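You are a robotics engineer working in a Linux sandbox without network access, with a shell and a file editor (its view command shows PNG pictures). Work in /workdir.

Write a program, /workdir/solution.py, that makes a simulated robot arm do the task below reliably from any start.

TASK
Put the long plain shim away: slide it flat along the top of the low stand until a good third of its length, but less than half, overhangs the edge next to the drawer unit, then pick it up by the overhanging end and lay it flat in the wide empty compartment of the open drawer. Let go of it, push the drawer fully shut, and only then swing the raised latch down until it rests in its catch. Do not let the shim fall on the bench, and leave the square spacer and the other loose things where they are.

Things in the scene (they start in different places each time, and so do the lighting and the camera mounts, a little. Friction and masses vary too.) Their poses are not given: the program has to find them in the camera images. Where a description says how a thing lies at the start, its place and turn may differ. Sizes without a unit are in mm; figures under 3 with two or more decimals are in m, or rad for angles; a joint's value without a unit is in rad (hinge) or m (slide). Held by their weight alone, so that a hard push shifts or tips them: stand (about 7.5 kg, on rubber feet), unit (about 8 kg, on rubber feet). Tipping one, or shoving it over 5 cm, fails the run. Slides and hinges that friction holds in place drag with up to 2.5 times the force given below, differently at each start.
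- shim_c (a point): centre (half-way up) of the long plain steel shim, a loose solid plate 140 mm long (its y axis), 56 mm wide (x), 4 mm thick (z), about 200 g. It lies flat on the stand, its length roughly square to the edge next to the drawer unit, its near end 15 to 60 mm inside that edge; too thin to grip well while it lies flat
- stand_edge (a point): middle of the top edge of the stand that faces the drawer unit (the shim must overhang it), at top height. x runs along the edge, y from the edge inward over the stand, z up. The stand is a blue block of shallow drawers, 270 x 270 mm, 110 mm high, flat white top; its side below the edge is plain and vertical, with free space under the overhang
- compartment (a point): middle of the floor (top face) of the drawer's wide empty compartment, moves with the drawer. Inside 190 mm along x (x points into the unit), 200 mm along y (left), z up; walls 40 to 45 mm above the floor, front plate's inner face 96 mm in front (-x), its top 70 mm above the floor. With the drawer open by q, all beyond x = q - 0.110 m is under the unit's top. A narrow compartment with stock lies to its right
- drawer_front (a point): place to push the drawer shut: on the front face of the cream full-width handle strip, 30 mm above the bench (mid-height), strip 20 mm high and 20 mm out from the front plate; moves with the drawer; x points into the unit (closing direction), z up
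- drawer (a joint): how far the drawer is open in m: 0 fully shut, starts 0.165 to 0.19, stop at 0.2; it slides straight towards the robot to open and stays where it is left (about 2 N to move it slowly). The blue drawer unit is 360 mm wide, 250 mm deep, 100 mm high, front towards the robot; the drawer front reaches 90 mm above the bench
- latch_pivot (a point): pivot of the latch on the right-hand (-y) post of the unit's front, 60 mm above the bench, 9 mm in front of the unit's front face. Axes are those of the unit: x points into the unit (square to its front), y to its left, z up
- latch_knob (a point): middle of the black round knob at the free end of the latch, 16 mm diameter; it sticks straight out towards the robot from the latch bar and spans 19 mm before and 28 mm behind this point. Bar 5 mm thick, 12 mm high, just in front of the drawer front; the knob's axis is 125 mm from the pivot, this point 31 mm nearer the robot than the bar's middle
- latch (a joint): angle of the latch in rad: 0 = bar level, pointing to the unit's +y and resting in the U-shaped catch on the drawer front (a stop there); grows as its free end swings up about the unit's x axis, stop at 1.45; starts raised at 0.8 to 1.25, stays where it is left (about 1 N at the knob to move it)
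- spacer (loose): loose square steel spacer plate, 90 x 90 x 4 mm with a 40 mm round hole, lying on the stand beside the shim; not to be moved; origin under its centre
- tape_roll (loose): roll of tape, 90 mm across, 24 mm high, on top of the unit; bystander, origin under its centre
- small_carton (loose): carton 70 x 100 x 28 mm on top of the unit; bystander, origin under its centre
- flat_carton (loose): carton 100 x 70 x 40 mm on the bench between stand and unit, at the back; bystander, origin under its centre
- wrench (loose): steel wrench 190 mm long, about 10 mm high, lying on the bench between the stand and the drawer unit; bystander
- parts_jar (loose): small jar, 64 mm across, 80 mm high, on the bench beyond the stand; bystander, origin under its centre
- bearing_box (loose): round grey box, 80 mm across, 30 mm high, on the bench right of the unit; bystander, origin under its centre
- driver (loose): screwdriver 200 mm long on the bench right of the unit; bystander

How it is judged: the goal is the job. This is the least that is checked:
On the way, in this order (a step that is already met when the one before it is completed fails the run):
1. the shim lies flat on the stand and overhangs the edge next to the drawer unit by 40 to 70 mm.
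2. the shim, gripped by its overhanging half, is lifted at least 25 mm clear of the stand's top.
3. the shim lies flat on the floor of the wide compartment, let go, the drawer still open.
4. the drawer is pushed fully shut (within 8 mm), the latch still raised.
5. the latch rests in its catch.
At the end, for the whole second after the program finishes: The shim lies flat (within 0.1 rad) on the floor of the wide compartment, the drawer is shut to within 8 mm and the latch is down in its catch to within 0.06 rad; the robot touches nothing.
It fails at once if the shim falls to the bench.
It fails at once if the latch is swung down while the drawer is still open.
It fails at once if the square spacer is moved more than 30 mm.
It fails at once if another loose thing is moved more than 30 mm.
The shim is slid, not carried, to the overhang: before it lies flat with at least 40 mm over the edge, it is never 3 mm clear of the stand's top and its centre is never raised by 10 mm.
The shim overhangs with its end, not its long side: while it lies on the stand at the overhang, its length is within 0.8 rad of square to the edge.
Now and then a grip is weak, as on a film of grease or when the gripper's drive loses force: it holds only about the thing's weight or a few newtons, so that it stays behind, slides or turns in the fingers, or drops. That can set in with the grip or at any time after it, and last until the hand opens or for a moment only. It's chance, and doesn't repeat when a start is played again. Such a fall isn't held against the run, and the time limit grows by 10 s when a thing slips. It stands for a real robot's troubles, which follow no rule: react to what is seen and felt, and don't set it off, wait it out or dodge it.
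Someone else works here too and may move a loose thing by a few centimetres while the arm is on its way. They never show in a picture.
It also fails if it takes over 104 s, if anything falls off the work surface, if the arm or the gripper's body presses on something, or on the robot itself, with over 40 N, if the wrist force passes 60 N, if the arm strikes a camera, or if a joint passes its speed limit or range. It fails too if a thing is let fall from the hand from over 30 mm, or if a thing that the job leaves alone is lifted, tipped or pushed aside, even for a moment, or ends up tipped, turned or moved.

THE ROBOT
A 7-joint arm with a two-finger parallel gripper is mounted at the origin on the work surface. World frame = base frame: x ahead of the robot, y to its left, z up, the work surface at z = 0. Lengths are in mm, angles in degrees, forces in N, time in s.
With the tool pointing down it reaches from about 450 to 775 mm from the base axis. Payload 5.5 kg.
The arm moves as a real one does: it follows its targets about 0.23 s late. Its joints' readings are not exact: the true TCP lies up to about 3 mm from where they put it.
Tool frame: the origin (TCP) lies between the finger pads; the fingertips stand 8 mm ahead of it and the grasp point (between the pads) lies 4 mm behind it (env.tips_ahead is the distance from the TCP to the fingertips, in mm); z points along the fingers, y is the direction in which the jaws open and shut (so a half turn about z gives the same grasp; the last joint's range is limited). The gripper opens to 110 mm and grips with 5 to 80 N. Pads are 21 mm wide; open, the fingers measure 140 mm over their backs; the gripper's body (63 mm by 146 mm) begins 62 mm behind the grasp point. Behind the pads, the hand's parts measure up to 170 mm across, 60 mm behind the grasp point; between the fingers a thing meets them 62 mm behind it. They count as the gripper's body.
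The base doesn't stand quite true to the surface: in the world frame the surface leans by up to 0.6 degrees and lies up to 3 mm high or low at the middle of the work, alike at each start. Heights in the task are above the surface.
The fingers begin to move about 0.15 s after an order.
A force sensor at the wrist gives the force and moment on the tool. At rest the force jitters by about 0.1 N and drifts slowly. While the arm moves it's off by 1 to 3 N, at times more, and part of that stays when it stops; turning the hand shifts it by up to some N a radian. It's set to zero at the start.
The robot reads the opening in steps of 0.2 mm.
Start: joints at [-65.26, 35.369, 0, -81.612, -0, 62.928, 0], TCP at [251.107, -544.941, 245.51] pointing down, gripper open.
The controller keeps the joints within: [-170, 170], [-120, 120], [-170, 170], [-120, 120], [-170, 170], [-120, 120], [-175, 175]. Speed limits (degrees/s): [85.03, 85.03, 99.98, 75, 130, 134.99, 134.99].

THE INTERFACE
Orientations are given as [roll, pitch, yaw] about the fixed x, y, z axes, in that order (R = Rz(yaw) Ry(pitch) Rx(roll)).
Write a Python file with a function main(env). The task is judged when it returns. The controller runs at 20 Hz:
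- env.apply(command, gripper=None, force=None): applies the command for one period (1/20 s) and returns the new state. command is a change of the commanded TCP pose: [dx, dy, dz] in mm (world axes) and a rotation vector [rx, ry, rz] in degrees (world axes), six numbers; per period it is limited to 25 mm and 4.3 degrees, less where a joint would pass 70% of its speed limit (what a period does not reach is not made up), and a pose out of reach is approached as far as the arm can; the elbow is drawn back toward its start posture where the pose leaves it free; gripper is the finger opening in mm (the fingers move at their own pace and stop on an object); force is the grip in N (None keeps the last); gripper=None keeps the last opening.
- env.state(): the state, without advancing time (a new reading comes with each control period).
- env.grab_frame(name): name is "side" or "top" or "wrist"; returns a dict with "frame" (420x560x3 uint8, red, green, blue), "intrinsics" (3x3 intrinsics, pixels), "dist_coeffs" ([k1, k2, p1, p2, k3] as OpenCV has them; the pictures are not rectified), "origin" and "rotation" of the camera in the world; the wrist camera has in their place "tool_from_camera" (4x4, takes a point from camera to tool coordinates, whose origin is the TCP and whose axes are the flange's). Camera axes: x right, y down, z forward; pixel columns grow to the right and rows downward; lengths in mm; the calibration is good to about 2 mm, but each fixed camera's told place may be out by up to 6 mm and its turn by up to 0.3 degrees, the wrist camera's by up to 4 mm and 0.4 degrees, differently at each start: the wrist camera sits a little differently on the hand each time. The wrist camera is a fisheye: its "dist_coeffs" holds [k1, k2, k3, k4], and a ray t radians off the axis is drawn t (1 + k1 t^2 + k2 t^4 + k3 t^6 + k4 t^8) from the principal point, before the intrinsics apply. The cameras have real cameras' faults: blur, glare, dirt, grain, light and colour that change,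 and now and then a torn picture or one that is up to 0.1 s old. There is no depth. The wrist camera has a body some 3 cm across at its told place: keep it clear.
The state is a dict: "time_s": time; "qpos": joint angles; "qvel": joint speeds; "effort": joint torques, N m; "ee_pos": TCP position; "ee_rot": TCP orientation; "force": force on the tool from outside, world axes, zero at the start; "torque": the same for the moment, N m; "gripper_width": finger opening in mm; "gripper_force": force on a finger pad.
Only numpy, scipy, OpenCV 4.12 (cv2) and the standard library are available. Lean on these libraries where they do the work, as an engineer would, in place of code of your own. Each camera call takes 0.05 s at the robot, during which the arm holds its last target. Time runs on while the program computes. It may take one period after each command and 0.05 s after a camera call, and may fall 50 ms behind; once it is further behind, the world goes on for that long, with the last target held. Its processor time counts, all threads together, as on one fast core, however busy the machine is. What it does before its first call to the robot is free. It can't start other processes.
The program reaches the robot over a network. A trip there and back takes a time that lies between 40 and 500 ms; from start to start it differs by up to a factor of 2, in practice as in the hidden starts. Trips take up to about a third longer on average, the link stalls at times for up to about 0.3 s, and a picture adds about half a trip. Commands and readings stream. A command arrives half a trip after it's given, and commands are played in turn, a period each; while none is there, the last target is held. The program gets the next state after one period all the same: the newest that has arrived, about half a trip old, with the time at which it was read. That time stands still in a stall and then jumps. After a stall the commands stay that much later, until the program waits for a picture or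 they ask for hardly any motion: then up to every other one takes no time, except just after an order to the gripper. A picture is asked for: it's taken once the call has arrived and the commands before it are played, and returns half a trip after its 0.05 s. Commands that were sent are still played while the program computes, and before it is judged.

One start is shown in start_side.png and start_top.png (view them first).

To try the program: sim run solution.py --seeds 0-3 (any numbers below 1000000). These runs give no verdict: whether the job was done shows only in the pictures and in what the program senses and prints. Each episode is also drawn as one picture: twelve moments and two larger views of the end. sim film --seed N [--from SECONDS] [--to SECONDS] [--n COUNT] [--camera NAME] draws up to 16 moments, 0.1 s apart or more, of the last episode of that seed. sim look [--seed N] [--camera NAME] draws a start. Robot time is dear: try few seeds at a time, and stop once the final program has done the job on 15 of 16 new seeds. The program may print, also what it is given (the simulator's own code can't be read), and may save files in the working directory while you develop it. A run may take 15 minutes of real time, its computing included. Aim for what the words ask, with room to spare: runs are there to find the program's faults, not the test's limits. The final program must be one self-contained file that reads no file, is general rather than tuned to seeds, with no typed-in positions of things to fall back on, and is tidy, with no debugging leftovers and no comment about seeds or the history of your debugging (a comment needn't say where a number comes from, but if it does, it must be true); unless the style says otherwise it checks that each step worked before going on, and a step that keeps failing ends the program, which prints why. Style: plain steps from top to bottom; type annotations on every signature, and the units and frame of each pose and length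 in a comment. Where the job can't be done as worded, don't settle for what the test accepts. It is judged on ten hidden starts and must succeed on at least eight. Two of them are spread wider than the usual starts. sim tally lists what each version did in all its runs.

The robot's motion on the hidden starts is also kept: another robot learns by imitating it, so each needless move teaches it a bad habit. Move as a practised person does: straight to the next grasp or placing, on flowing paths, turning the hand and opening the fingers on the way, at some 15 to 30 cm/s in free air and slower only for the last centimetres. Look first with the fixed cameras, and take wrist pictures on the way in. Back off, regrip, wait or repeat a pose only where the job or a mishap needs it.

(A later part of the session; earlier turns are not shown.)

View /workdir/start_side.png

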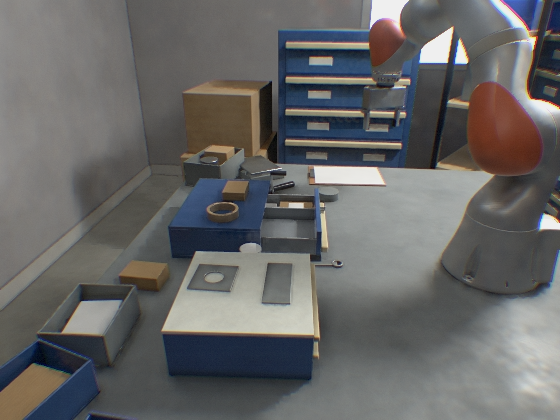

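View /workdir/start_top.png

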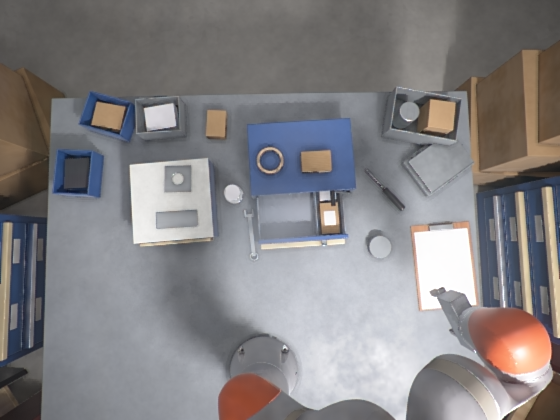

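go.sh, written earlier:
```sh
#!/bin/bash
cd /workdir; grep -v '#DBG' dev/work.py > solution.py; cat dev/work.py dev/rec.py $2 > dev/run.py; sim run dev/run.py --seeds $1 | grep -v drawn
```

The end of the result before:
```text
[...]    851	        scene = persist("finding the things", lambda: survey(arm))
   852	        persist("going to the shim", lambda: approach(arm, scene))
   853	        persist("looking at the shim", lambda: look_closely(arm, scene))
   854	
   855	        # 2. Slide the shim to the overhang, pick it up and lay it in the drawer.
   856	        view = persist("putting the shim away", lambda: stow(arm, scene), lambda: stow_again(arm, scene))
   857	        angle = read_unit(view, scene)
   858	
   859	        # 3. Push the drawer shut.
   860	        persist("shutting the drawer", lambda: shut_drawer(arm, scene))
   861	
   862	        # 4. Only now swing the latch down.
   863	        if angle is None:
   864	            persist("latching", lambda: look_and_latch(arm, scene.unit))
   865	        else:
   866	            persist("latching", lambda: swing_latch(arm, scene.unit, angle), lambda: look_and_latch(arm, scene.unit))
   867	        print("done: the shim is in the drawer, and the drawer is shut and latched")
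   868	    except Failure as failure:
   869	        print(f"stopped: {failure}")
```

```bash
cd /workdir && cat -n dev/work.py | sed -n 1,470p
```

```bash
cd /workdir && cat -n dev/work.py | sed -n 470,920p; cat dev/go.sh
```

```text
     1	"""Slide the shim over the stand's edge, lay it in the drawer, shut the drawer and latch it.
     2	
     3	Lengths are in mm, angles in degrees, forces in N, moments in N mm and times in s.
     4	Places are in the world frame unless a comment names another; a height is measured from the bench.
     5	"""
     6	from __future__ import annotations
     7	
     8	from collections import deque
     9	from collections.abc import Callable, Sequence
    10	from dataclasses import dataclass
    11	from typing import Any, TypeVar
    12	
    13	import cv2
    14	import numpy as np
    15	from scipy.ndimage import gaussian_filter1d
    16	from scipy.optimize import minimize
    17	from scipy.spatial.transform import Rotation
    18	
    19	cv2.setNumThreads(1)
    20	
    21	Array = np.ndarray
    22	Size = tuple[float, float]        # a rectangle's extent along its own x and y, mm
    23	Result = TypeVar("Result")
    24	Leg = tuple[Array, float]         # a hand pose (see Spot.hand) and the speed towards it, mm/s
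    25	
    26	# The robot and its cell.
    27	PERIOD = 0.05                     # s
    28	SHOULDER = np.array([0.0, 0.0, 360.0])  # mm, world
    29	UPPER_ARM, FOREARM = 420.0, 400.0  # mm
    30	WRIST_TO_TIPS = 283.5             # mm along the fingers
    31	SENSOR_TO_TIPS = 195.0            # mm along the fingers
    32	WRIST_RANGE = (422.0, 785.0)      # mm from the shoulder, within which the elbow moves freely
    33	BENCH = (1.05, -0.00438, 0.00123)   # world z = a + b x + c y in mm, as felt with the fingertips
    34	FINGER_HALF = 10.5                # mm, half a finger's width along tool x
    35	FINGER_THICK = 15.0               # mm along tool y
    36	BODY_HALF = (31.5, 73.0)          # mm, half the gripper's body along tool x and y
    37	BODY_ABOVE = 72.0                 # mm from the fingertips to the body
    38	FAST, BRISK, SLOW = 270.0, 160.0, 50.0  # mm/s
    39	ELBOW_RATE, TURN_RATE = 46.0, 78.0      # degrees/s
    40	KNOCK = 34.0                      # N, more than any step of the job needs
    41	LIGHT_GRIP = 7.0                  # N, which lets a thing turn and slide in the pads
    42	WIDE_OPEN = 110.0                 # mm
    43	CARRY_HEIGHT = 172.0              # mm, of the fingertips over the drawer's wall
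    44	DOWN = np.array([0.0, 0.0, -1.0])
    45	TRIES = 5
    46	
    47	# The stand's frame: middle of its top, -y towards the drawer unit.
    48	STAND: Size = (270.0, 270.0)
    49	STAND_TOP = 110.0                 # mm, height
    50	# The shim's frame: its middle, -y towards the end that is gripped.
    51	SHIM: Size = (56.0, 140.0)
    52	SHIM_FACE = 3.0                   # mm above what it lies on, where its outline shows
    53	OVERHANG = 53.0                   # mm beyond the stand's edge
    54	HOLD = 37.0                       # mm from the shim's middle to the pads' middle
    55	BITE = 3.0                        # mm by which the fingertips reach below the shim
    56	SHIM_WEIGHT = 2.0                 # N
    57	SHIM_GRIP = 22.0                  # N
    58	LET_GO = SHIM[0] + 10             # mm, the opening that frees it
    59	# The unit's frame: middle of its top, x into the unit, y to its left.
    60	UNIT: Size = (250.0, 360.0)
    61	UNIT_TOP = 100.0                  # mm, height
    62	FACE = -UNIT[0] / 2               # mm, x of the unit's front face
    63	PLATE: Size = (12.0, 308.0)       # the drawer's front plate from above
    64	PLATE_Y, PLATE_TOP = 14.0, 90.0   # mm, y of its middle and its height
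    65	PLATE_SHUT = FACE + 8.0           # mm, x of its middle when the drawer is shut
    66	HANDLE_OUT = 20.0                 # mm by which the handle strip stands out from the plate
    67	PUSH_Y, PUSH_HEIGHT = 40.0, 28.0  # mm, where the fingertips push the handle strip
    68	BAY_Y, BAY_WIDTH = 61.0, 200.0    # mm, middle and width of the wide compartment along y
    69	FLOOR, WALL_TOP = 20.0, 65.0      # mm, heights of its floor and walls
    70	STOCK: Size = (104.0, 61.0)       # the carton in the narrow compartment
    71	STOCK_X, STOCK_Y, STOCK_TOP = 71.0, -87.0, 60.0  # mm: behind the plate's middle, y and height
    72	PIVOT_Y, PIVOT_HEIGHT = -160.0, 60.0  # mm, the latch's pivot
    73	LATCH_ARM = 125.0                 # mm from the pivot to the knob's axis
    74	RAISED = np.arange(40.0, 84.0, 0.75)  # degrees, the angles tried for the raised latch
    75	KNOB: Size = (52.0, 16.0)
    76	KNOB_X = FACE - 33.0              # mm, x of the knob's middle
    77	KNOB_GRIP_X = FACE - 44.0         # mm, x at which it is gripped, clear of the handle strip
    78	
    79	
    80	class Mishap(Exception):
    81	    """A step went wrong in a way that another try may mend."""
    82	
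    83	
    84	class Failure(Exception):
    85	    """The job cannot be finished; the message says why."""
    86	
    87	
    88	# ---------------------------------------------------------------- geometry
    89	
    90	def bench_z(x: float, y: float) -> float:
    91	    """World z of the bench under a world point, mm."""
    92	    return BENCH[0] + BENCH[1] * x + BENCH[2] * y
    93	
    94	
    95	def transform(origin: Sequence[float], angles: Sequence[float]) -> Array:
    96	    """4x4 transform from an origin (mm) and roll, pitch and yaw (degrees)."""
    97	    matrix = np.eye(4)
    98	    matrix[:3, :3] = Rotation.from_euler("xyz", angles, degrees=True).as_matrix()
    99	    matrix[:3, 3] = origin
   100	    return matrix
   101	
   102	
   103	@dataclass(frozen=True)
   104	class Spot:
   105	    """A level frame: origin in world mm, yaw in degrees, and how well it was seen (0 to 1)."""
   106	    x: float
   107	    y: float
   108	    yaw: float
   109	    score: float = 0.0
   110	
   111	    def at(self, x: float, y: float, turn: float = 0.0, score: float = 0.0) -> Spot:
   112	        """The frame at (x, y) mm in this one, turned by `turn` degrees."""
   113	        c, s = np.cos(np.radians(self.yaw)), np.sin(np.radians(self.yaw))
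   114	        return Spot(self.x + c * x - s * y, self.y + s * x + c * y, self.yaw + turn, score)
   115	
   116	    def local(self, other: Spot) -> tuple[float, float, float]:
   117	        """Another frame's x, y (mm) and turn (degrees) in this one."""
   118	        offset = Spot(0.0, 0.0, -self.yaw).at(other.x - self.x, other.y - self.y)
   119	        return offset.x, offset.y, other.yaw - self.yaw
   120	
   121	    def plane(self, height: float) -> Array:
   122	        """This frame at a height (mm), as a 4x4 transform to the world."""
   123	        return transform([self.x, self.y, bench_z(self.x, self.y) + height], [0, 0, self.yaw])
   124	
   125	    def hand(self, x: float, y: float, height: float, turn: float = 90.0) -> Array:
   126	        """Hand pose with the fingertips at (x, y) mm in this frame: [world x, y, height, yaw].
   127	
   128	        At a turn of 90 degrees the jaws lie along this frame's x and the camera is on its -y side.
   129	        """
   130	        tips = self.at(x, y, turn)
   131	        return np.array([tips.x, tips.y, height, tips.yaw])
   132	
   133	
   134	# ---------------------------------------------------------------- seeing
   135	
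   136	@dataclass(frozen=True)
   137	class Look:
   138	    """A rectangle (mm) that stands out in a weighted sum of log red, green and blue."""
   139	    size: Size
   140	    shade: tuple[float, float, float]
   141	    either_way: bool = False  # it may be lighter or darker than its surroundings
   142	
   143	
   144	STAND_LOOK = Look(STAND, (0.5, 0.5, 0.0))
   145	UNIT_LOOK = Look(UNIT, (-1.0, 0.0, 1.0))
   146	PLATE_LOOK = Look(PLATE, (-1.0, 0.0, 1.0))
   147	STOCK_LOOK = Look(STOCK, (1.0, 0.0, -1.0))
   148	KNOB_LOOK = Look(KNOB, (0.0, -0.3, -0.7))
   149	SHIM_LOOK = Look(SHIM, (0.5, 0.5, 0.0), either_way=True)
   150	
   151	
   152	@dataclass
   153	class View:
   154	    """A picture with its lens and the camera's pose (4x4, camera to world, mm)."""
   155	    shot: dict[str, Any]
   156	    pose: Array
   157	
   158	    def flatten(self, plane: Array, nx: int, ny: int, pitch: float) -> Array:
   159	        """Log colours on a plane (4x4 to world), nx and ny cells of `pitch` mm either way."""
   160	        cells = np.array([[pitch, 0, -nx * pitch], [0, pitch, -ny * pitch], [0, 0, 1]])
   161	        rays = (np.linalg.inv(self.pose) @ plane)[:3, [0, 1, 3]] @ cells
   162	        lens = cv2.fisheye if "tool_from_camera" in self.shot else cv2
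   163	        u, v = lens.initUndistortRectifyMap(
   164	            self.shot["intrinsics"], np.asarray(self.shot["dist_coeffs"], float),
   165	            np.linalg.inv(rays), np.eye(3), (2 * nx + 1, 2 * ny + 1), cv2.CV_32FC1)
   166	        flat = cv2.remap(self.shot["frame"], u, v, cv2.INTER_LINEAR, borderMode=cv2.BORDER_REPLICATE)
   167	        return cv2.log(flat.astype(np.float32) + 20)
   168	
   169	
   170	def edges(shaded: Array, either_way: bool) -> tuple[Array, Array]:
   171	    """Sharp edges across x and across y: near 1 on the crest of any that stands out from the grain."""
   172	    detail = cv2.GaussianBlur(shaded, (0, 0), 1.3) - cv2.GaussianBlur(shaded, (0, 0), 5.0)
   173	    gx, gy = cv2.Sobel(detail, -1, 1, 0), cv2.Sobel(detail, -1, 0, 1)
   174	    slope = cv2.magnitude(gx, gy)
   175	    scale = cv2.dilate(slope, np.ones((13, 13))) + 1.5 * np.median(slope[::3, ::3]) + 0.02
   176	    if either_way:
   177	        return np.abs(cv2.blur(gx / scale, (1, 11))), np.abs(cv2.blur(gy / scale, (11, 1)))
   178	    return gx / scale, gy / scale
   179	
   180	
   181	def outline(view: View, plane: Array, look: Look, nx: int, ny: int, pitch: float) -> Array:
   182	    """Scores (0 to 1) of a rectangle on a plane, shifted by up to nx and ny cells of `pitch` mm."""
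   183	    hx, hy = (round(side / 2 / pitch) for side in look.size)
   184	    cx, cy = hx + nx + 6, hy + ny + 6
   185	    gx, gy = edges(view.flatten(plane, cx, cy, pitch) @ np.float32(look.shade), look.either_way)
   186	    gx, gy = cv2.blur(gx, (1, 2 * hy - 1)), cv2.blur(gy, (2 * hx - 1, 1))
   187	    far = 1 if look.either_way else -1
   188	    sides = [sign * strength[cy + j - ny:cy + j + ny + 1, cx + i - nx:cx + i + nx + 1]
   189	             for strength, sign, i, j in ((gx, 1, -hx, 0), (gx, far, hx, 0), (gy, 1, 0, -hy), (gy, far, 0, hy))]
   190	    return np.sqrt(np.maximum(sides, 0)).mean(axis=0) ** 2  # the root favours outlines with all four sides
   191	
   192	
   193	def match(views: Sequence[View], plane: Array, look: Look, reach: Size,
   194	          pitch: float) -> tuple[float, float, float]:
   195	    """Score and shift (mm, in the plane, within `reach`) of the rectangle that best fits the views."""
   196	    nx, ny = (round(way / pitch) for way in reach)
   197	    _, score, _, (i, j) = cv2.minMaxLoc(np.mean([outline(v, plane, look, nx, ny, pitch) for v in views], axis=0))
   198	    return score, (i - nx) * pitch, (j - ny) * pitch
   199	
   200	
   201	def find(views: Sequence[View], guess: Spot, height: float, look: Look, reach: Size, turn: float) -> Spot:
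   202	    """Find a level rectangle at a height (mm), within `reach` mm and `turn` degrees of a guess."""
   203	    coarse, fine = (1.5, 1.0) if max(look.size) < 200 else (4.0, 1.25)  # mm per cell
   204	    for pitch, step in ((coarse, 3.0), (fine, 0.5)):
   205	        found = []
   206	        for angle in np.arange(-(turn // step), turn // step + 1) * step:
   207	            trial = guess.at(0, 0, angle)
   208	            score, x, y = match(views, trial.plane(height), look, reach, pitch)
   209	            found.append(trial.at(x, y, score=score))
   210	        guess, reach, turn = max(found, key=lambda spot: spot.score), (2 * coarse, 2 * coarse), 2.0
   211	    return guess
   212	
   213	
   214	def find_stand(views: Sequence[View], unit: Spot) -> Spot:
   215	    """Find the stand to the unit's left: the brightest square of its size, then that square's outline."""
   216	    region, pitch, cells, border = Spot(unit.x, unit.y, 0.0).at(-200, 520), 5.0, 54, 36
   217	    light = sum(view.flatten(region.plane(STAND_TOP), cells + border, cells + border, pitch)
   218	                for view in views) @ np.float32(STAND_LOOK.shade)
   219	    side = round(STAND[0] / pitch)
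   220	    contrast = cv2.blur(light, (side - 2, side - 2)) - cv2.blur(light, (2 * border, 2 * border)) / 2
   221	    _, _, _, (i, j) = cv2.minMaxLoc(contrast[border:-border, border:-border])
   222	    return find(views, region.at((i - cells) * pitch, (j - cells) * pitch), STAND_TOP, STAND_LOOK, (28, 28), 24)
   223	
   224	
   225	def aligned(view: View, stand: Spot) -> View:
   226	    """A fixed camera's view, shifted so that it shows the stand where that is known to be."""
   227	    _, x, y = match([view], stand.plane(STAND_TOP), STAND_LOOK, (27, 27), 3.0)
   228	    return View(view.shot, stand.plane(0) @ np.linalg.inv(stand.at(x, y).plane(0)) @ view.pose)
   229	
   230	
   231	def find_on_stand(views: Sequence[View], stand: Spot) -> Spot:
   232	    """Find the shim wherever it lies wholly on the stand, roughly square to the edge."""
   233	    return find(views, stand.at(0, -15), STAND_TOP + SHIM_FACE, SHIM_LOOK, (98, 44), 27)
   234	
   235	
   236	def height_error(view: View, stand: Spot) -> float:
   237	    """How much too high (mm) the wrist camera is told, judged by the size at which it shows the stand."""
   238	    errors = np.arange(-8.0, 9.0)
   239	    scores = np.array([match([view], stand.plane(STAND_TOP + error), STAND_LOOK, (8, 8), 1.25)[0]
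   240	                       for error in errors])
   241	    return np.average(errors, weights=np.maximum(scores - 0.75 * scores.max(), 0))
   242	
   243	
   244	def find_step(view: View, plane: Array, length: float) -> float:
   245	    """Where (mm along a plane's x, within 7) the picture darkens most across `length` mm of its y axis."""
   246	    pitch = 0.25  # mm per cell
   247	    profile = view.flatten(plane, 36, round(length / 2 / pitch), pitch).mean(axis=(0, 2))
   248	    return (np.argmin(gaussian_filter1d(profile, 3, order=1)[8:-8]) - 28) * pitch
   249	
   250	
   251	def find_fingers(view: View, tips: Array, opening: float) -> Array:
   252	    """How far (tool x and y, mm) the fingertips show from their pose (4x4, world), against the white top."""
   253	    ends = [find_step(view, tips @ transform([-FINGER_HALF, side * (opening / 2 + 6), 0], [0, 0, 0]), 5)
   254	            for side in (-1, 1)]
   255	    pads = [side * find_step(view, tips @ transform([0, side * opening / 2, 0], [0, 0, side * 90]), 10)
   256	            for side in (-1, 1)]
   257	    return np.array([np.mean(ends), np.mean(pads)])
   258	
   259	
   260	def knob_place(angle: float) -> tuple[float, float]:
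   261	    """The knob's y (unit frame) and height in mm at a latch angle in degrees."""
   262	    return (PIVOT_Y + LATCH_ARM * np.cos(np.radians(angle)),
   263	            PIVOT_HEIGHT + LATCH_ARM * np.sin(np.radians(angle)))
   264	
   265	
   266	def latch_scores(view: View, unit: Spot, angles: Array) -> Array:
   267	    """How well the knob's outline fits the picture at each latch angle (degrees)."""
   268	    scores = []
   269	    for angle in angles:
   270	        y, height = knob_place(angle)
   271	        plane = unit.at(KNOB_X, y).plane(height)
   272	        _, across, up, _ = np.linalg.inv(plane) @ view.pose[:, 3]
   273	        facing = plane @ transform([0, 0, 0], [-np.degrees(np.arctan2(across, up)), 0, 0])
   274	        scores.append(match([view], facing, KNOB_LOOK, (6, 0), 0.8)[0])
   275	    return np.array(scores)
   276	
   277	
   278	@dataclass(frozen=True)
   279	class Lie:
   280	    """How a fallen shim lies: its middle, the height there (mm), and the rise towards its +y end (degrees)."""
   281	    spot: Spot
   282	    height: float
   283	    tilt: float
   284	
   285	    def plane(self) -> Array:
   286	        """The shim's frame as a 4x4 transform to the world."""
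   287	        return self.spot.plane(self.height) @ transform([0, 0, 0], [self.tilt, 0, 0])
   288	
   289	    def along(self, y: float) -> tuple[Spot, float]:
   290	        """The place and height (mm) of the point `y` mm along the shim from its middle."""
   291	        tilt = np.radians(self.tilt)
   292	        return self.spot.at(0, y * np.cos(tilt)), self.height + y * np.sin(tilt)
   293	
   294	    def fitted(self, views: Sequence[View], reach: Size, pitch: float) -> Lie:
   295	        """The best fit within `reach` mm in this lie's own plane."""
   296	        score, x, y = match(views, self.plane(), SHIM_LOOK, reach, pitch)
   297	        spot, height = self.along(y)
   298	        return Lie(spot.at(x, 0, score=score), height, self.tilt)
   299	
   300	
   301	def find_fallen(views: Sequence[View], near: Spot, ground: Callable[[Spot], float]) -> Lie:
   302	    """Find the shim within some 120 mm of a place, turned any way, flat or leaning on the ground."""
   303	    reach, rough = 120.0, []
   304	    for turn in range(-55, 125, 5):
   305	        spot = near.at(0, 0, turn)
   306	        for base in (0.0, FLOOR):
   307	            rough.append(Lie(spot, base + SHIM_FACE, 0.0).fitted(views, (reach, reach), 2.5))
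   308	        for tilt in (-50, -38, -26, -14, 14, 26, 38, 50):
   309	            rise = abs(np.sin(np.radians(tilt)))
   310	            strips = round(reach * rise / 9)
   311	            for y in np.linspace(-reach, reach, 2 * strips + 1)[1::2]:
   312	                lie = Lie(spot.at(0, y), FLOOR / 2 + SHIM_FACE + SHIM[1] / 2 * rise, tilt)
   313	                rough.append(lie.fitted(views, (reach, reach / strips + 8), 2.5))
   314	
   315	    def polished(lie: Lie) -> Lie:
   316	        def varied(change: Array) -> Lie:
   317	            spot = lie.spot.at(0, 0, change[0])
   318	            return Lie(spot, lie.height + change[1], lie.tilt + change[2]).fitted(views, (7, 7), 1.25)
   319	
   320	        options = {"initial_simplex": np.vstack([np.zeros(3), np.diag([2.0, 8.0, 6.0])]), "maxfev": 50}
   321	        return varied(minimize(lambda c: -varied(c).spot.score, np.zeros(3), method="Nelder-Mead", options=options).x)
   322	
   323	    def merit(lie: Lie) -> float:
   324	        gaps = [height - ground(spot) for spot, height in map(lie.along, np.linspace(-60, 60, 7))]
   325	        return lie.spot.score if -12 < min(gaps) < 30 else 0.0  # neither in the air nor inside a thing
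   326	
   327	    rough.sort(key=lambda lie: -lie.spot.score)
   328	    return max(map(polished, sorted(rough[:200], key=merit)[-12:]), key=merit)
   329	
   330	
   331	# ---------------------------------------------------------------- moving
   332	
   333	def tool_pose(hand: Array) -> Array:
   334	    """4x4 pose of the fingertips (world, mm) for a hand pose.
   335	
   336	    The fingers point down, and lean only as far as keeps the wrist in range: outwards when too near
   337	    the base, and when too far from it about the jaws' axis, so that both fingertips stay level.
   338	    """
   339	    x, y, height, yaw = hand
   340	    pose = transform([x, y, bench_z(x, y) + height], [180, 0, yaw])
   341	    arm = pose[:3, 3] - WRIST_TO_TIPS * DOWN - SHOULDER
   342	    length = np.linalg.norm(arm)
   343	    excess = length - np.clip(length, *WRIST_RANGE)
   344	    way = pose[:3, 0] if excess > 0 else np.array([x, y, 0]) / np.hypot(x, y)
   345	    gain = way @ arm / length
   346	    lean = np.clip(excess / WRIST_TO_TIPS * gain / (gain ** 2 + 0.02), -0.22, 0.22)  # rad
   347	    pose[:3, :3] = Rotation.from_rotvec(lean * np.cross(DOWN, way)).as_matrix() @ pose[:3, :3]
   348	    pose[2, 3] += FINGER_HALF * abs(pose[2, 0])
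   349	    return pose
   350	
   351	
   352	def schedule(start: Array, legs: Sequence[Leg]) -> Array:
   353	    """Hand poses, one a period, along straight legs with rounded corners and a soft start and end."""
   354	    poses, speeds = [start[None]], []
   355	    for end, speed in legs:
   356	        poses.append(np.linspace(poses[-1][-1], end, 21)[1:])
   357	        speeds += [speed] * 20
   358	    path = np.vstack(poses)
   359	    length = np.linalg.norm(path[:, :3] + [0, 0, WRIST_TO_TIPS] - SHOULDER, axis=1).clip(*WRIST_RANGE)
   360	    elbow = np.degrees(np.arccos((length ** 2 - UPPER_ARM ** 2 - FOREARM ** 2) / (2 * UPPER_ARM * FOREARM)))
   361	    wrist = path[:, 3] - np.degrees(np.arctan2(path[:, 1], path[:, 0]))
   362	    durations = np.max([np.linalg.norm(np.diff(path[:, :3], axis=0), axis=1) / speeds,
   363	                        np.abs(np.diff(elbow)) / ELBOW_RATE,
   364	                        np.abs(np.diff(wrist)) / TURN_RATE,
   365	                        np.abs(np.diff(path[:, 3])) / TURN_RATE], axis=0)
   366	    times = np.r_[0, np.cumsum(durations + 1e-6)]
   367	    window = np.hanning(9)[1:-1] / np.hanning(9).sum()
   368	    ticks = np.arange(2 - len(window), times[-1] / PERIOD + len(window)) * PERIOD
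   369	    return np.column_stack([np.convolve(np.interp(ticks, times, axis), window, "valid") for axis in path.T])
   370	
   371	
   372	class Arm:
   373	    """The robot, commanded in hand poses: [world x, y, height of the fingertips (mm), yaw (degrees)]."""
   374	
   375	    def __init__(self, env: Any) -> None:
   376	        self.env = env
   377	        self.state = env.state()
   378	        self.sent = self.tcp()  # the commanded TCP
   379	        self.goal = np.r_[self.tips(), self.state["ee_rot"][2]]
   380	        self.moments: deque[Array] = deque(maxlen=4)  # the last few read, N mm, world axes
   381	        self.opening: float | None = None
   382	        self.grip: float | None = None
   383	        self.camera_shift = np.zeros(3)  # mm, tool frame: the wrist camera's true place less the told
   384	
   385	    def tcp(self, shift: Sequence[float] = (0.0, 0.0, 0.0)) -> Array:
   386	        """The last read pose (4x4, world) of the TCP, or of a point `shift` mm from it in the tool frame."""
   387	        return transform(self.state["ee_pos"], self.state["ee_rot"]) @ transform(shift, [0, 0, 0])
   388	
   389	    def tips(self) -> Array:
   390	        """The fingertips' last read place: world x, y and height, mm."""
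   391	        pose = self.tcp([0, 0, self.env.tips_ahead])
   392	        x, y, z = pose[:3, 3]
   393	        return np.array([x, y, z - bench_z(x, y) - FINGER_HALF * abs(pose[2, 0])])
   394	
   395	    def spot(self) -> Spot:
   396	        """The fingertips' last read place as a frame square to the world."""
   397	        return Spot(*self.tips()[:2], 0.0)
   398	
   399	    def width(self) -> float:
   400	        """The fingers' last read opening, mm."""
   401	        return self.state["gripper_width"]
   402	
   403	    def holds_shim(self) -> bool:
   404	        """Whether the fingers are shut on something as wide as the shim."""
   405	        return self.opening == 0 and abs(self.width() - SHIM[0]) < 8
   406	
   407	    def fingers(self, opening: float, grip: float | None = None) -> None:
   408	        """Set the opening (mm) and, if given, the grip (N); they go out with the next commands."""
   409	        self.opening, self.grip = opening, grip
   410	
   411	    def send(self, hand: Array) -> None:
   412	        """Command a hand pose for one period."""
   413	        tcp = tool_pose(hand) @ transform([0, 0, -self.env.tips_ahead], [0, 0, 0])
   414	        turn = Rotation.from_matrix(tcp[:3, :3] @ self.sent[:3, :3].T).as_rotvec(degrees=True)
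   415	        self.state = self.env.apply(np.r_[tcp[:3, 3] - self.sent[:3, 3], turn], self.opening, self.grip)
   416	        self.sent, self.goal = tcp, hand
   417	        self.moments.append(1000 * self.state["torque"])
   418	
   419	    def step(self, hand: Array) -> None:
   420	        """Command a hand pose for one period; on a knock, give way to the force."""
   421	        self.send(hand)
   422	        force = np.linalg.norm(self.state["force"])
   423	        if force > KNOCK:
   424	            self.give_way(self.state["force"] / force)
   425	            for _ in range(16):
   426	                self.send(self.goal)
   427	            raise Mishap("the hand ran into something")
   428	
   429	    def give_way(self, direction: Array, way: float = 4.0) -> None:
   430	        """At once take the goal to `way` mm along a unit vector from where the hand was last read."""
   431	        clear = np.r_[self.tips() + way * direction, self.goal[3]]
   432	        steps = int(np.linalg.norm(clear - self.goal) / (FAST * PERIOD)) + 1
   433	        for hand in np.linspace(self.goal, clear, steps + 1)[1:]:
   434	            self.send(hand)
   435	
   436	    def move(self, *legs: Leg, stop: Callable[[], bool] = lambda: False) -> None:
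   437	        """Flow through the legs, or until `stop` holds."""
   438	        for hand in schedule(self.goal, legs):
   439	            self.step(hand)
   440	            if stop():
   441	                return
   442	
   443	    def wait(self, seconds: float, until: Callable[[], bool] = lambda: False) -> bool:
   444	        """Hold the goal for at most so long; tell whether `until` came true."""
   445	        for _ in range(round(seconds / PERIOD)):
   446	            if until():
   447	                return True
   448	            self.step(self.goal)
   449	        return until()
   450	
   451	    def arrive(self, within: float) -> None:
   452	        """Let the hand come within so many mm of its goal."""
   453	        if not self.wait(2.0, lambda: np.linalg.norm(self.tips() - self.goal[:3]) < within):
   454	            self.sent = self.tcp()
   455	            self.goal = np.r_[self.tips(), self.goal[3]]
   456	            raise Mishap("the hand did not reach its goal")
   457	
   458	    def feel(self, direction: Array, travel: float, force: float, lead: float) -> bool:
   459	        """Go on along a unit vector for up to `travel` mm; tell whether `force` N stopped the hand.
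   460	
   461	        The goal stays within `lead` mm of the hand, which bounds the force whatever the delay.
   462	        """
   463	        start, gone = self.goal, 0.0
   464	        for _ in range(round(8.0 / PERIOD)):
   465	            reached = (self.tips() - start[:3]) @ direction
   466	            if reached > -10 and -self.state["force"] @ direction > force:
   467	                return True
   468	            if reached > travel - 0.4:
   469	                break
   470	            gone = np.clip(reached + lead, gone, min(gone + SLOW * PERIOD, travel))
```

```text
   470	            gone = np.clip(reached + lead, gone, min(gone + SLOW * PERIOD, travel))
   471	            self.step(start + np.r_[direction * gone, 0])
   472	        return False
   473	
   474	    def look(self, camera: str) -> View:
   475	        """Take a picture; for the wrist camera, once the hand has all but arrived."""
   476	        if camera != "wrist":
   477	            shot = self.env.grab_frame(camera)
   478	            return View(shot, transform(shot["origin"], shot["rotation"]))
   479	        self.arrive(6.0)
   480	        shot = self.env.grab_frame(camera)
   481	        self.state = self.env.state()
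   482	        return self.wrist_view(shot)
   483	
   484	    def wrist_view(self, shot: dict[str, Any]) -> View:
   485	        """A wrist picture taken where the hand was last read."""
   486	        return View(shot, self.tcp(self.camera_shift) @ shot["tool_from_camera"])
   487	
   488	
   489	# ---------------------------------------------------------------- the job
   490	
   491	@dataclass
   492	class Scene:
   493	    """Where things are (see the frames above)."""
   494	    stand: Spot
   495	    shim: Spot
   496	    unit: Spot
   497	    plate_x: float  # mm, unit frame: middle of the open drawer's front plate
   498	    latch: Array    # the top camera's score for each angle in RAISED
   499	    hold: float = HOLD  # mm from the shim's middle towards its -y end, where the fingers have it
   500	
   501	    def overhang(self) -> float:
   502	        """How far the middle of the shim's near end lies beyond the stand's edge, mm."""
   503	        return -STAND[1] / 2 - self.stand.local(self.shim.at(0, -SHIM[1] / 2))[1]
   504	
   505	    def lay_x(self) -> float:
   506	        """The unit-frame x (mm) at which the hand has as much room to the front plate as to the unit."""
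   507	        return (self.plate_x + PLATE[0] / 2 + LET_GO / 2 + FINGER_THICK + FACE - BODY_HALF[1]) / 2
   508	
   509	    def ground(self, spot: Spot) -> float:
   510	        """The height (mm) of the bench, the stand, the unit or the open drawer at a place."""
   511	        x, y, _ = self.stand.local(spot)
   512	        if abs(x) < STAND[0] / 2 and abs(y) < STAND[1] / 2:
   513	            return STAND_TOP
   514	        x, y, _ = self.unit.local(spot)
   515	        if abs(x) < UNIT[0] / 2 and abs(y) < UNIT[1] / 2:
   516	            return UNIT_TOP
   517	        if not (self.plate_x - PLATE[0] / 2 < x < FACE and abs(y - PLATE_Y) < PLATE[1] / 2):
   518	            return 0.0
   519	        if x < self.plate_x + PLATE[0] / 2:
   520	            return PLATE_TOP
   521	        return FLOOR if abs(y - BAY_Y) < BAY_WIDTH / 2 else WALL_TOP
   522	
   523	
   524	def survey(arm: Arm) -> Scene:
   525	    """Find the stand, the shim, the open drawer and the latch with the fixed cameras."""
   526	    top, side = arm.look("top"), arm.look("side")
   527	    below = Spot(top.pose[0, 3], top.pose[1, 3], 0.0)
   528	    unit = find([top], below, UNIT_TOP, UNIT_LOOK, (460, 400), 24)
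   529	    rough = find_stand([top, side], unit)
   530	    stand = find([top], rough, STAND_TOP, STAND_LOOK, (20, 20), 3)
   531	    plate_x = FACE - 172
   532	    plate_score, shift, _ = match([top], unit.at(plate_x, PLATE_Y).plane(PLATE_TOP), PLATE_LOOK, (32, 4), 1.0)
   533	    shim = find_on_stand([top, aligned(side, stand)], stand)
   534	    print("survey", rough, stand, unit, plate_score, shift, shim)  #DBG
   535	    if min(unit.score, plate_score) < 0.25 or rough.score < 0.1 or shim.score < 0.3:
   536	        raise Mishap("the fixed cameras do not show the stand, the shim and the open drawer")
   537	    return Scene(stand, shim, unit, plate_x + shift, latch_scores(top, unit, RAISED))
   538	
   539	
   540	def over_shim(shim: Spot) -> Array:
   541	    """The hand pose behind the shim's far end that has the camera above its middle."""
   542	    return shim.hand(0, SHIM[1] / 2 + 25, STAND_TOP + 55)
   543	
   544	
   545	def approach(arm: Arm, scene: Scene) -> None:
   546	    """Swing round the base to the shim, staying high past the latch."""
   547	    start, end = arm.goal, over_shim(scene.shim)
   548	    share = np.linspace(0, 1, 13)[1:]
   549	    radius = np.interp(share, [0, 1], [np.hypot(*start[:2]), np.hypot(*end[:2])])
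   550	    bearing = np.interp(share, [0, 1], [np.arctan2(start[1], start[0]), np.arctan2(end[1], end[0])])
   551	    path = np.column_stack([radius * np.cos(bearing), radius * np.sin(bearing),
   552	                            start[2] + (end[2] - start[2]) * share ** 3, start[3] + (end[3] - start[3]) * share])
   553	    arm.fingers(24.0)
   554	    arm.move(*[(hand, FAST) for hand in path[:-1]], (path[-1], BRISK))
   555	
   556	
   557	def look_closely(arm: Arm, scene: Scene) -> None:
   558	    """From above the shim, true up the wrist camera on the stand and the fingertips, then the scene."""
   559	    view = arm.look("wrist")
   560	    stand = find([view], scene.stand, STAND_TOP, STAND_LOOK, (28, 28), 3)
   561	    if stand.score < 0.15:
   562	        raise Mishap("the wrist camera does not show the stand")
   563	    arm.camera_shift[2] += height_error(view, stand)
   564	    tips = arm.tcp([0, 0, arm.env.tips_ahead])
   565	    arm.camera_shift[:2] -= find_fingers(arm.wrist_view(view.shot), tips, arm.width())
   566	    view = arm.wrist_view(view.shot)
   567	    stand = find([view], stand, STAND_TOP, STAND_LOOK, (8, 8), 0)
   568	    unit = scene.unit  # the top camera's error is much the same at the unit as at the stand
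   569	    scene.unit = Spot(unit.x + stand.x - scene.stand.x, unit.y + stand.y - scene.stand.y, unit.yaw)
   570	    scene.stand, scene.shim = stand, stand.at(*scene.stand.local(scene.shim))
   571	
   572	    views = [view]
   573	    still, moved = find(views, scene.shim, STAND_TOP + SHIM_FACE, SHIM_LOOK, (6, 9), 3), find_on_stand(views, stand)
   574	    print("close", stand, arm.camera_shift, scene.shim, still, moved)  #DBG
   575	    if max(still.score, moved.score) < 0.38:
   576	        views += [aligned(arm.look(camera), stand) for camera in ("side", "top")]
   577	        still, moved = find(views, scene.shim, STAND_TOP + SHIM_FACE, SHIM_LOOK, (6, 9), 3), find_on_stand(views, stand)
   578	        print("close again", still, moved)  #DBG
   579	    if max(still.score, moved.score) < 0.24:
   580	        raise Mishap("no camera shows the shim on the stand")
   581	    scene.shim = moved if moved.score > still.score + 0.04 else still
   582	
   583	
   584	def slide(arm: Arm, scene: Scene) -> None:
   585	    """Push the shim by its far end with both fingertips, steering it square to the edge."""
   586	    x, y, turn = scene.stand.local(scene.shim)
   587	    way = y - (SHIM[1] / 2 - OVERHANG - STAND[1] / 2)
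   588	    course = [scene.stand.at(x + way * np.radians(turn) * (s - s * s / 2), y - way * s, turn * (1 - s))
   589	              for s in np.linspace(0, 1, 6)]
   590	    behind, height = SHIM[1] / 2 + FINGER_HALF, STAND_TOP + 1.5
   591	    arm.fingers(24.0)
   592	    arm.move((scene.shim.hand(0, behind + 16, height + 8), BRISK),
   593	             (scene.shim.hand(0, behind + 13, height), 30.0),
   594	             (scene.shim.hand(0, behind, height), 35.0),
   595	             *[(shim.hand(0, behind, height), 100.0) for shim in course[1:]])
   596	    seen = find([arm.look("wrist")], course[-1], STAND_TOP + SHIM_FACE, SHIM_LOOK, (12, 3), 3)
   597	    print("pushed", course[-1], seen)  #DBG
   598	    if seen.score < 0.2:
   599	        raise Mishap("the shim is not at the overhang")
   600	    scene.shim = course[-1].at(course[-1].local(seen)[0], 0)  # its far end is against the fingers
   601	
   602	
   603	def pick(arm: Arm, scene: Scene) -> None:
   604	    """Grip the overhanging end across its width, raise it a little, and feel that it holds."""
   605	    shim = scene.shim
   606	    axes = tool_pose(shim.hand(0, -HOLD, STAND_TOP))[:3, :3]
   607	    low = STAND_TOP - BITE - np.abs(axes[2, :2]) @ [FINGER_HALF, SHIM[0] / 2]  # deeper if the hand leans
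   608	    arm.fingers(SHIM[0] + 24)
   609	    arm.move((shim.hand(0, shim.local(arm.spot())[1] + 4, max(arm.goal[2], STAND_TOP + 20)), 100.0),
   610	             (shim.hand(0, -HOLD, STAND_TOP + 18), BRISK),
   611	             (shim.hand(0, -HOLD, low), SLOW))
   612	    arm.wait(0.1)
   613	    arm.fingers(0.0, SHIM_GRIP)
   614	    arm.wait(1.5, lambda: arm.width() < SHIM[0] + 6)
   615	    unloaded = np.mean(list(arm.moments)[:-1], axis=0)
   616	    arm.move((shim.hand(0, -HOLD, low + 14), 70.0))
   617	    arm.wait(1.5, lambda: arm.tips()[2] > low + 8)
   618	    across, along = shim.plane(0)[:3, :2].T
   619	    moment = (unloaded - np.mean(arm.moments, axis=0)) @ across  # about the sensor,
   620	    moment -= SHIM_WEIGHT * SENSOR_TO_TIPS * axes[:, 2] @ along  # and now about the fingertips
   621	    print("lift", arm.state["time_s"], moment, arm.width(), arm.state["gripper_force"], arm.state["force"])  #DBG
   622	    scene.hold = HOLD
   623	    if not arm.holds_shim() or moment < 0.45 * SHIM_WEIGHT * HOLD:
   624	        arm.move((shim.hand(0, -HOLD, STAND_TOP + 5.5), SLOW))  # just above a shim that has dropped out
   625	        arm.wait(0.2)
   626	        arm.fingers(SHIM[0] + 24)
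   627	        arm.wait(0.3)
   628	        raise Mishap("the shim slipped as it was lifted")
   629	
   630	
   631	def over_bay(scene: Scene) -> Array:
   632	    """The hand pose from which the camera sees the compartment's floor, the unit's front and the knob."""
   633	    return scene.unit.hand(scene.lay_x(), BAY_Y - HOLD, PLATE_TOP + 32)
   634	
   635	
   636	def lay(arm: Arm, scene: Scene) -> None:
   637	    """Carry the shim down into the wide compartment and let go.
   638	
   639	    The path crosses the wall high and then slopes, so that a shim that has swung down in the fingers
   640	    clears the wall, trails, and is laid out flat.
   641	    """
   642	    unit, x, y = scene.unit, scene.lay_x(), BAY_Y - scene.hold
   643	    edge = min(unit.local(scene.stand.at(side * STAND[0] / 2, -STAND[1] / 2))[1] for side in (-1, 1))
   644	    past_stand = np.clip(edge - SHIM[1] / 2 - scene.hold - 5, y + 15, y + 80)
   645	    legs = [(np.r_[arm.goal[:2], max(arm.goal[2], STAND_TOP + 35), arm.goal[3]], BRISK),
   646	            (unit.hand(x, BAY_Y + BAY_WIDTH / 2, CARRY_HEIGHT), 220.0),
   647	            (unit.hand(x, past_stand, STAND_TOP + 18), 200.0),
   648	            (unit.hand(x, y + 12, WALL_TOP + 6), BRISK),
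   649	            (unit.hand(x, y, FLOOR + 11), 120.0),
   650	            (unit.hand(x, y, FLOOR + 0.8), 35.0)]
   651	    if arm.goal[2] < PLATE_TOP:  # taken up again on the way down
   652	        legs = [leg for leg in legs if leg[0][2] < arm.goal[2]] or legs[-1:]
   653	    arm.move(*legs, stop=lambda: not arm.holds_shim())
   654	    arm.wait(0.1)
   655	    scene.shim = Spot(*arm.tips()[:2], unit.yaw).at(0, scene.hold)
   656	    if not arm.holds_shim():
   657	        raise Mishap("the shim dropped from the fingers")
   658	    arm.fingers(LET_GO)
   659	    arm.wait(0.2)
   660	    scene.shim = unit.at(x, BAY_Y)
   661	    arm.move((over_bay(scene), BRISK))
   662	
   663	
   664	def check_laid(arm: Arm, scene: Scene) -> View:
   665	    """From above the compartment, see that the shim lies on its floor; return the picture."""
   666	    view = arm.look("wrist")
   667	    seen = find([view], scene.shim, FLOOR + SHIM_FACE, SHIM_LOOK, (18, 26), 12)
   668	    print("laid", scene.shim, seen)  #DBG
   669	    if seen.score < 0.36:
   670	        scene.shim = scene.shim.at(0, BAY_WIDTH / 2)  # a shim that slips trails behind the hand
   671	        raise Mishap("the shim is not seen flat in the compartment")
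   672	    return view
   673	
   674	
   675	def stow(arm: Arm, scene: Scene) -> View:
   676	    """Take the shim from the stand into the drawer; return the picture that shows it there."""
   677	    if scene.overhang() < OVERHANG - 5:
   678	        slide(arm, scene)
   679	    pick(arm, scene)
   680	    lay(arm, scene)
   681	    return check_laid(arm, scene)
   682	
   683	
   684	def choose_hold(views: Sequence[View], scene: Scene, lie: Lie, opening: float) -> tuple[float, float]:
   685	    """Where along a fallen shim (mm from its middle) and how low (mm) the hand fits round it best."""
   686	    def lowest(spot: Spot, half_x: float, half_y: float) -> float:
   687	        return max(scene.ground(spot.at(x, y)) for x in np.linspace(-half_x, half_x, 9)
   688	                   for y in np.linspace(-half_y, half_y, 9))
   689	
   690	    def clutter(spot: Spot, height: float) -> float:
   691	        zones = [spot.at(side * (opening / 2 + 10), 0).plane(height) for side in (-1, 1)]
   692	        return max(np.mean([view.flatten(zone, 11, 16, 1.0).mean(axis=2).std() for view in views]) for zone in zones)
   693	
   694	    choices = []
   695	    for y in np.arange(-50.0, 51.0, 5.0):
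   696	        spot, face = lie.along(y)
   697	        floor = max(lowest(spot, opening / 2 + FINGER_THICK + 3, FINGER_HALF + 4) + 0.6,
   698	                    lowest(spot, BODY_HALF[1] + 5, BODY_HALF[0] + 5) - BODY_ABOVE + 2)
   699	        if floor < max(face - 5, scene.ground(spot) + 1):
   700	            choices.append((clutter(spot, floor) + abs(y) / 2000, y, max(floor, face - 14)))
   701	    print("choices", np.round(choices, 2).tolist())  #DBG
   702	    if not choices:
   703	        raise Failure("the shim has fallen where the hand does not fit")
   704	    return min(choices)[1:]
   705	
   706	
   707	def pick_fallen(arm: Arm, scene: Scene, views: Sequence[View], lie: Lie) -> None:
   708	    """Grip a fallen shim across its width and lift it straight up."""
   709	    opening = SHIM[0] + 18
   710	    y, low = choose_hold(views, scene, lie, opening)
   711	    spot, _ = lie.along(y)
   712	    scene.shim, scene.hold = lie.spot, -y
   713	    arm.fingers(opening)
   714	    arm.move((spot.hand(0, 0, arm.goal[2]), BRISK), (spot.hand(0, 0, low + 30), BRISK),
   715	             (spot.hand(0, 0, low + 11), SLOW))
   716	    if arm.feel(DOWN, 11.0, 4.0, 1.4):
   717	        arm.give_way(-DOWN, 0.5)
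   718	    arm.fingers(0.0, SHIM_GRIP)
   719	    arm.wait(1.5, lambda: arm.width() < SHIM[0] + 6)
   720	    arm.move((spot.hand(0, 0, low + 25), SLOW), (spot.hand(0, 0, CARRY_HEIGHT), BRISK))
   721	    if not arm.holds_shim():
   722	        raise Mishap("the fingers did not get hold of the fallen shim")
   723	
   724	
   725	def seek(arm: Arm, scene: Scene, near: Spot) -> tuple[list[View], Lie]:
   726	    """Look for a fallen shim from two sides, at a place and then either side of it along its y."""
   727	    found = []
   728	    for place in (near, near.at(0, 130), near.at(0, -130)):
   729	        views = []
   730	        for y in (120, 40):
   731	            arm.move((place.hand(0, y, CARRY_HEIGHT), BRISK))
   732	            views.append(arm.look("wrist"))
   733	        found.append((views, find_fallen(views, place, scene.ground)))
   734	        print("fallen", place, found[-1][1])  #DBG
   735	        if found[-1][1].spot.score > 0.46:
   736	            break
   737	    views, lie = max(found, key=lambda pair: pair[1].spot.score)
   738	    if lie.spot.score < 0.34:
   739	        raise Failure("the shim is lost")
   740	    return views, lie
   741	
   742	
   743	def stow_again(arm: Arm, scene: Scene) -> View:
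   744	    """After a mishap, see where the shim is and go on from there."""
   745	    if arm.holds_shim():
   746	        arm.fingers(0.0, LIGHT_GRIP)  # a shim that is caught on something can then turn
   747	        lay(arm, scene)
   748	        return check_laid(arm, scene)
   749	
   750	    near = Spot(scene.shim.x, scene.shim.y, scene.unit.yaw)
   751	    legs = [(np.r_[arm.goal[:2], max(arm.goal[2], STAND_TOP + 25), arm.goal[3]], BRISK)]
   752	    if scene.ground(near) == STAND_TOP:
   753	        arm.move(*legs, (over_shim(scene.shim), BRISK))
   754	        seen = find([arm.look("wrist")], scene.shim.at(0, 20), STAND_TOP + SHIM_FACE, SHIM_LOOK, (35, 45), 24)
   755	        print("again", scene.shim, seen)  #DBG
   756	        if seen.score > 0.33:
   757	            scene.shim = seen
   758	            return stow(arm, scene)
   759	        near = near.at(0, -SHIM[1] / 2 - 30)  # it has gone over the edge
   760	    else:
   761	        arm.move(*legs)
   762	
   763	    arm.fingers(WIDE_OPEN)
   764	    views, lie = seek(arm, scene, near)
   765	    under = {scene.ground(lie.along(y)[0]) for y in (6 - SHIM[1] / 2, SHIM[1] / 2 - 6)}
   766	    if under == {FLOOR} and abs(lie.tilt) < 8 and lie.height < FLOOR + 14:
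   767	        arm.move((over_bay(scene), BRISK))
   768	        return arm.look("wrist")
   769	    pick_fallen(arm, scene, views, lie)
   770	    lay(arm, scene)
   771	    return check_laid(arm, scene)
   772	
   773	
   774	def shut_drawer(arm: Arm, scene: Scene) -> None:
   775	    """Push the handle strip with closed fingers until the drawer meets its stop."""
   776	    unit, ahead = scene.unit, PLATE[0] / 2 + HANDLE_OUT + FINGER_HALF
   777	    touch, shut = scene.plate_x - ahead, PLATE_SHUT - ahead  # mm, the fingertips' x in the unit frame
   778	    legs = [(unit.hand(shut - 12, PUSH_Y, PUSH_HEIGHT, 180), BRISK),
   779	            (unit.hand(shut - 0.5, PUSH_Y, PUSH_HEIGHT, 180), SLOW)]
   780	    if arm.goal[2] > PUSH_HEIGHT + 10:
   781	        legs[:0] = [(unit.hand(touch - 10, PUSH_Y, PLATE_TOP + 18, 130), BRISK),
   782	                    (unit.hand(touch - 16, PUSH_Y, PUSH_HEIGHT, 178), BRISK),
   783	                    (unit.hand(touch + 5, PUSH_Y, PUSH_HEIGHT, 180), 70.0)]
   784	    arm.fingers(0.0, 40.0)
   785	    arm.move(*legs)
   786	    inward = unit.plane(0)[:3, 0]
   787	    stopped = arm.feel(inward, 12.0, 9.0, 2.3)
   788	    beyond = unit.local(arm.spot())[0] - shut
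   789	    arm.give_way(-inward)
   790	    print("shut", stopped, beyond, arm.state["time_s"])  #DBG
   791	    if not stopped or beyond < -6:
   792	        raise Mishap("the drawer did not meet its stop where it is shut")
   793	    scene.unit = unit.at(beyond, 0)
   794	
   795	
   796	def at_knob(unit: Spot, angle: float, rise: float, aside: float = 0.0) -> Array:
   797	    """The hand pose `rise` mm above and `aside` mm left of the knob's grip at a latch angle in degrees."""
   798	    y, height = knob_place(angle)
   799	    return unit.hand(KNOB_GRIP_X, y + aside, height + rise, 180)
   800	
   801	
   802	def swing_latch(arm: Arm, unit: Spot, angle: float) -> None:
   803	    """Take the knob (latch at `angle` degrees) from above and lead it round until it is felt to rest."""
   804	    legs = [(at_knob(unit, angle, 26), BRISK), (at_knob(unit, angle, -9), 90.0)]
   805	    if arm.goal[2] < legs[0][0][2]:
   806	        legs[:0] = [(unit.hand(KNOB_GRIP_X, PUSH_Y, PUSH_HEIGHT + 15, 180), 100.0),
   807	                    (unit.hand(KNOB_GRIP_X, PUSH_Y, knob_place(angle)[1] - 55, 180), FAST),
   808	                    (at_knob(unit, angle, 26, 58), FAST)]
   809	    arm.fingers(52.0)
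   810	    arm.move(*legs)
   811	    arm.fingers(0.0, LIGHT_GRIP)
   812	    arm.wait(1.5, lambda: arm.width() < KNOB[1] + 12)
   813	
   814	    def slipped() -> bool:
   815	        return arm.width() < KNOB[1] - 3
   816	
   817	    arm.move(*[(at_knob(unit, angle * (1 - s), -9 - 5 * s ** 4), 140.0) for s in np.linspace(0, 1, 13)[1:]],
   818	             stop=slipped)
   819	    rests = not slipped() and arm.feel(DOWN, 14.0, 7.0, 10.0) and not slipped()
   820	    print("latch", angle, rests, arm.width(), arm.state["force"], arm.tips()[2], arm.state["time_s"])  #DBG
   821	    arm.fingers(44.0)
   822	    arm.wait(0.25)
   823	    arm.move((arm.goal + [0, 0, 70, 0], BRISK))
   824	    if not rests:
   825	        raise Mishap("the latch was not felt to rest in its catch")
   826	
   827	
   828	def look_and_latch(arm: Arm, unit: Spot) -> None:
   829	    """Look down on the latch to see where it stands, then swing it."""
   830	    above, y = at_knob(unit, 65, 45), unit.local(arm.spot())[1]
   831	    arm.move((unit.hand(KNOB_GRIP_X, y, arm.goal[2], 180), 100.0),
   832	             (unit.hand(KNOB_GRIP_X, y, above[2], 180), BRISK), (above, BRISK))
   833	    angles = np.arange(0.0, RAISED[-1], 0.75)
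   834	    swing_latch(arm, unit, angles[np.argmax(latch_scores(arm.look("wrist"), unit, angles))])
   835	
   836	
   837	def read_unit(view: View, scene: Scene) -> float | None:
   838	    """Correct the unit's place from a picture over the drawer; return the latch's angle (degrees) if clear."""
   839	    seen = find([view], scene.unit, UNIT_TOP, UNIT_LOOK, (8, 8), 0)
   840	    print("unit", np.array(scene.unit.local(seen)), seen.score)  #DBG
   841	    stock = scene.unit.at(scene.plate_x + STOCK_X, STOCK_Y)
   842	    stock_score, _, y = match([view], stock.plane(STOCK_TOP), STOCK_LOOK, (12, 12), 0.75)
   843	    print("stock", stock_score, _, y)  #DBG
   844	    scene.unit = scene.unit.at(scene.unit.local(seen)[0] if seen.score > 0.12 else 0, y if stock_score > 0.25 else 0)
   845	    scores = scene.latch + latch_scores(view, scene.unit, RAISED)
   846	    angle = RAISED[np.argmax(scores)]
   847	    print("knob", angle, scores.max(), scores[np.abs(RAISED - angle) > 7].max())  #DBG
   848	    return angle if scores.max() > 1.3 * scores[np.abs(RAISED - angle) > 7].max() else None
   849	
   850	
   851	def persist(what: str, first: Callable[[], Result], again: Callable[[], Result] | None = None) -> Result:
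   852	    """Do a step; after each mishap try `again`, or the same step, up to TRIES times in all."""
   853	    for step in [first] + [again or first] * (TRIES - 1):
   854	        try:
   855	            return step()
   856	        except Mishap as mishap:
   857	            print(f"{what}: {mishap}")
   858	    raise Failure(f"{what} went wrong {TRIES} times")
   859	
   860	
   861	def main(env: Any) -> None:
   862	    arm = Arm(env)
   863	    try:
   864	        # 1. Find everything with the fixed cameras, and look closely from above the shim.
   865	        scene = persist("finding the things", lambda: survey(arm))
   866	        persist("going to the shim", lambda: approach(arm, scene))
   867	        persist("looking at the shim", lambda: look_closely(arm, scene))
   868	
   869	        # 2. Slide the shim to the overhang, pick it up and lay it in the drawer.
   870	        view = persist("putting the shim away", lambda: stow(arm, scene), lambda: stow_again(arm, scene))
   871	        angle = read_unit(view, scene)
   872	
   873	        # 3. Push the drawer shut.
   874	        persist("shutting the drawer", lambda: shut_drawer(arm, scene))
   875	
   876	        # 4. Only now swing the latch down.
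   877	        if angle is None:
   878	            persist("latching", lambda: look_and_latch(arm, scene.unit))
   879	        else:
   880	            persist("latching", lambda: swing_latch(arm, scene.unit, angle), lambda: look_and_latch(arm, scene.unit))
   881	        print("done: the shim is in the drawer, and the drawer is shut and latched")
   882	    except Failure as failure:
   883	        print(f"stopped: {failure}")
#!/bin/bash
cd /workdir; grep -v '#DBG' dev/work.py > solution.py; cat dev/work.py dev/rec.py $2 > dev/run.py; sim run dev/run.py --seeds $1 | grep -v drawn
```

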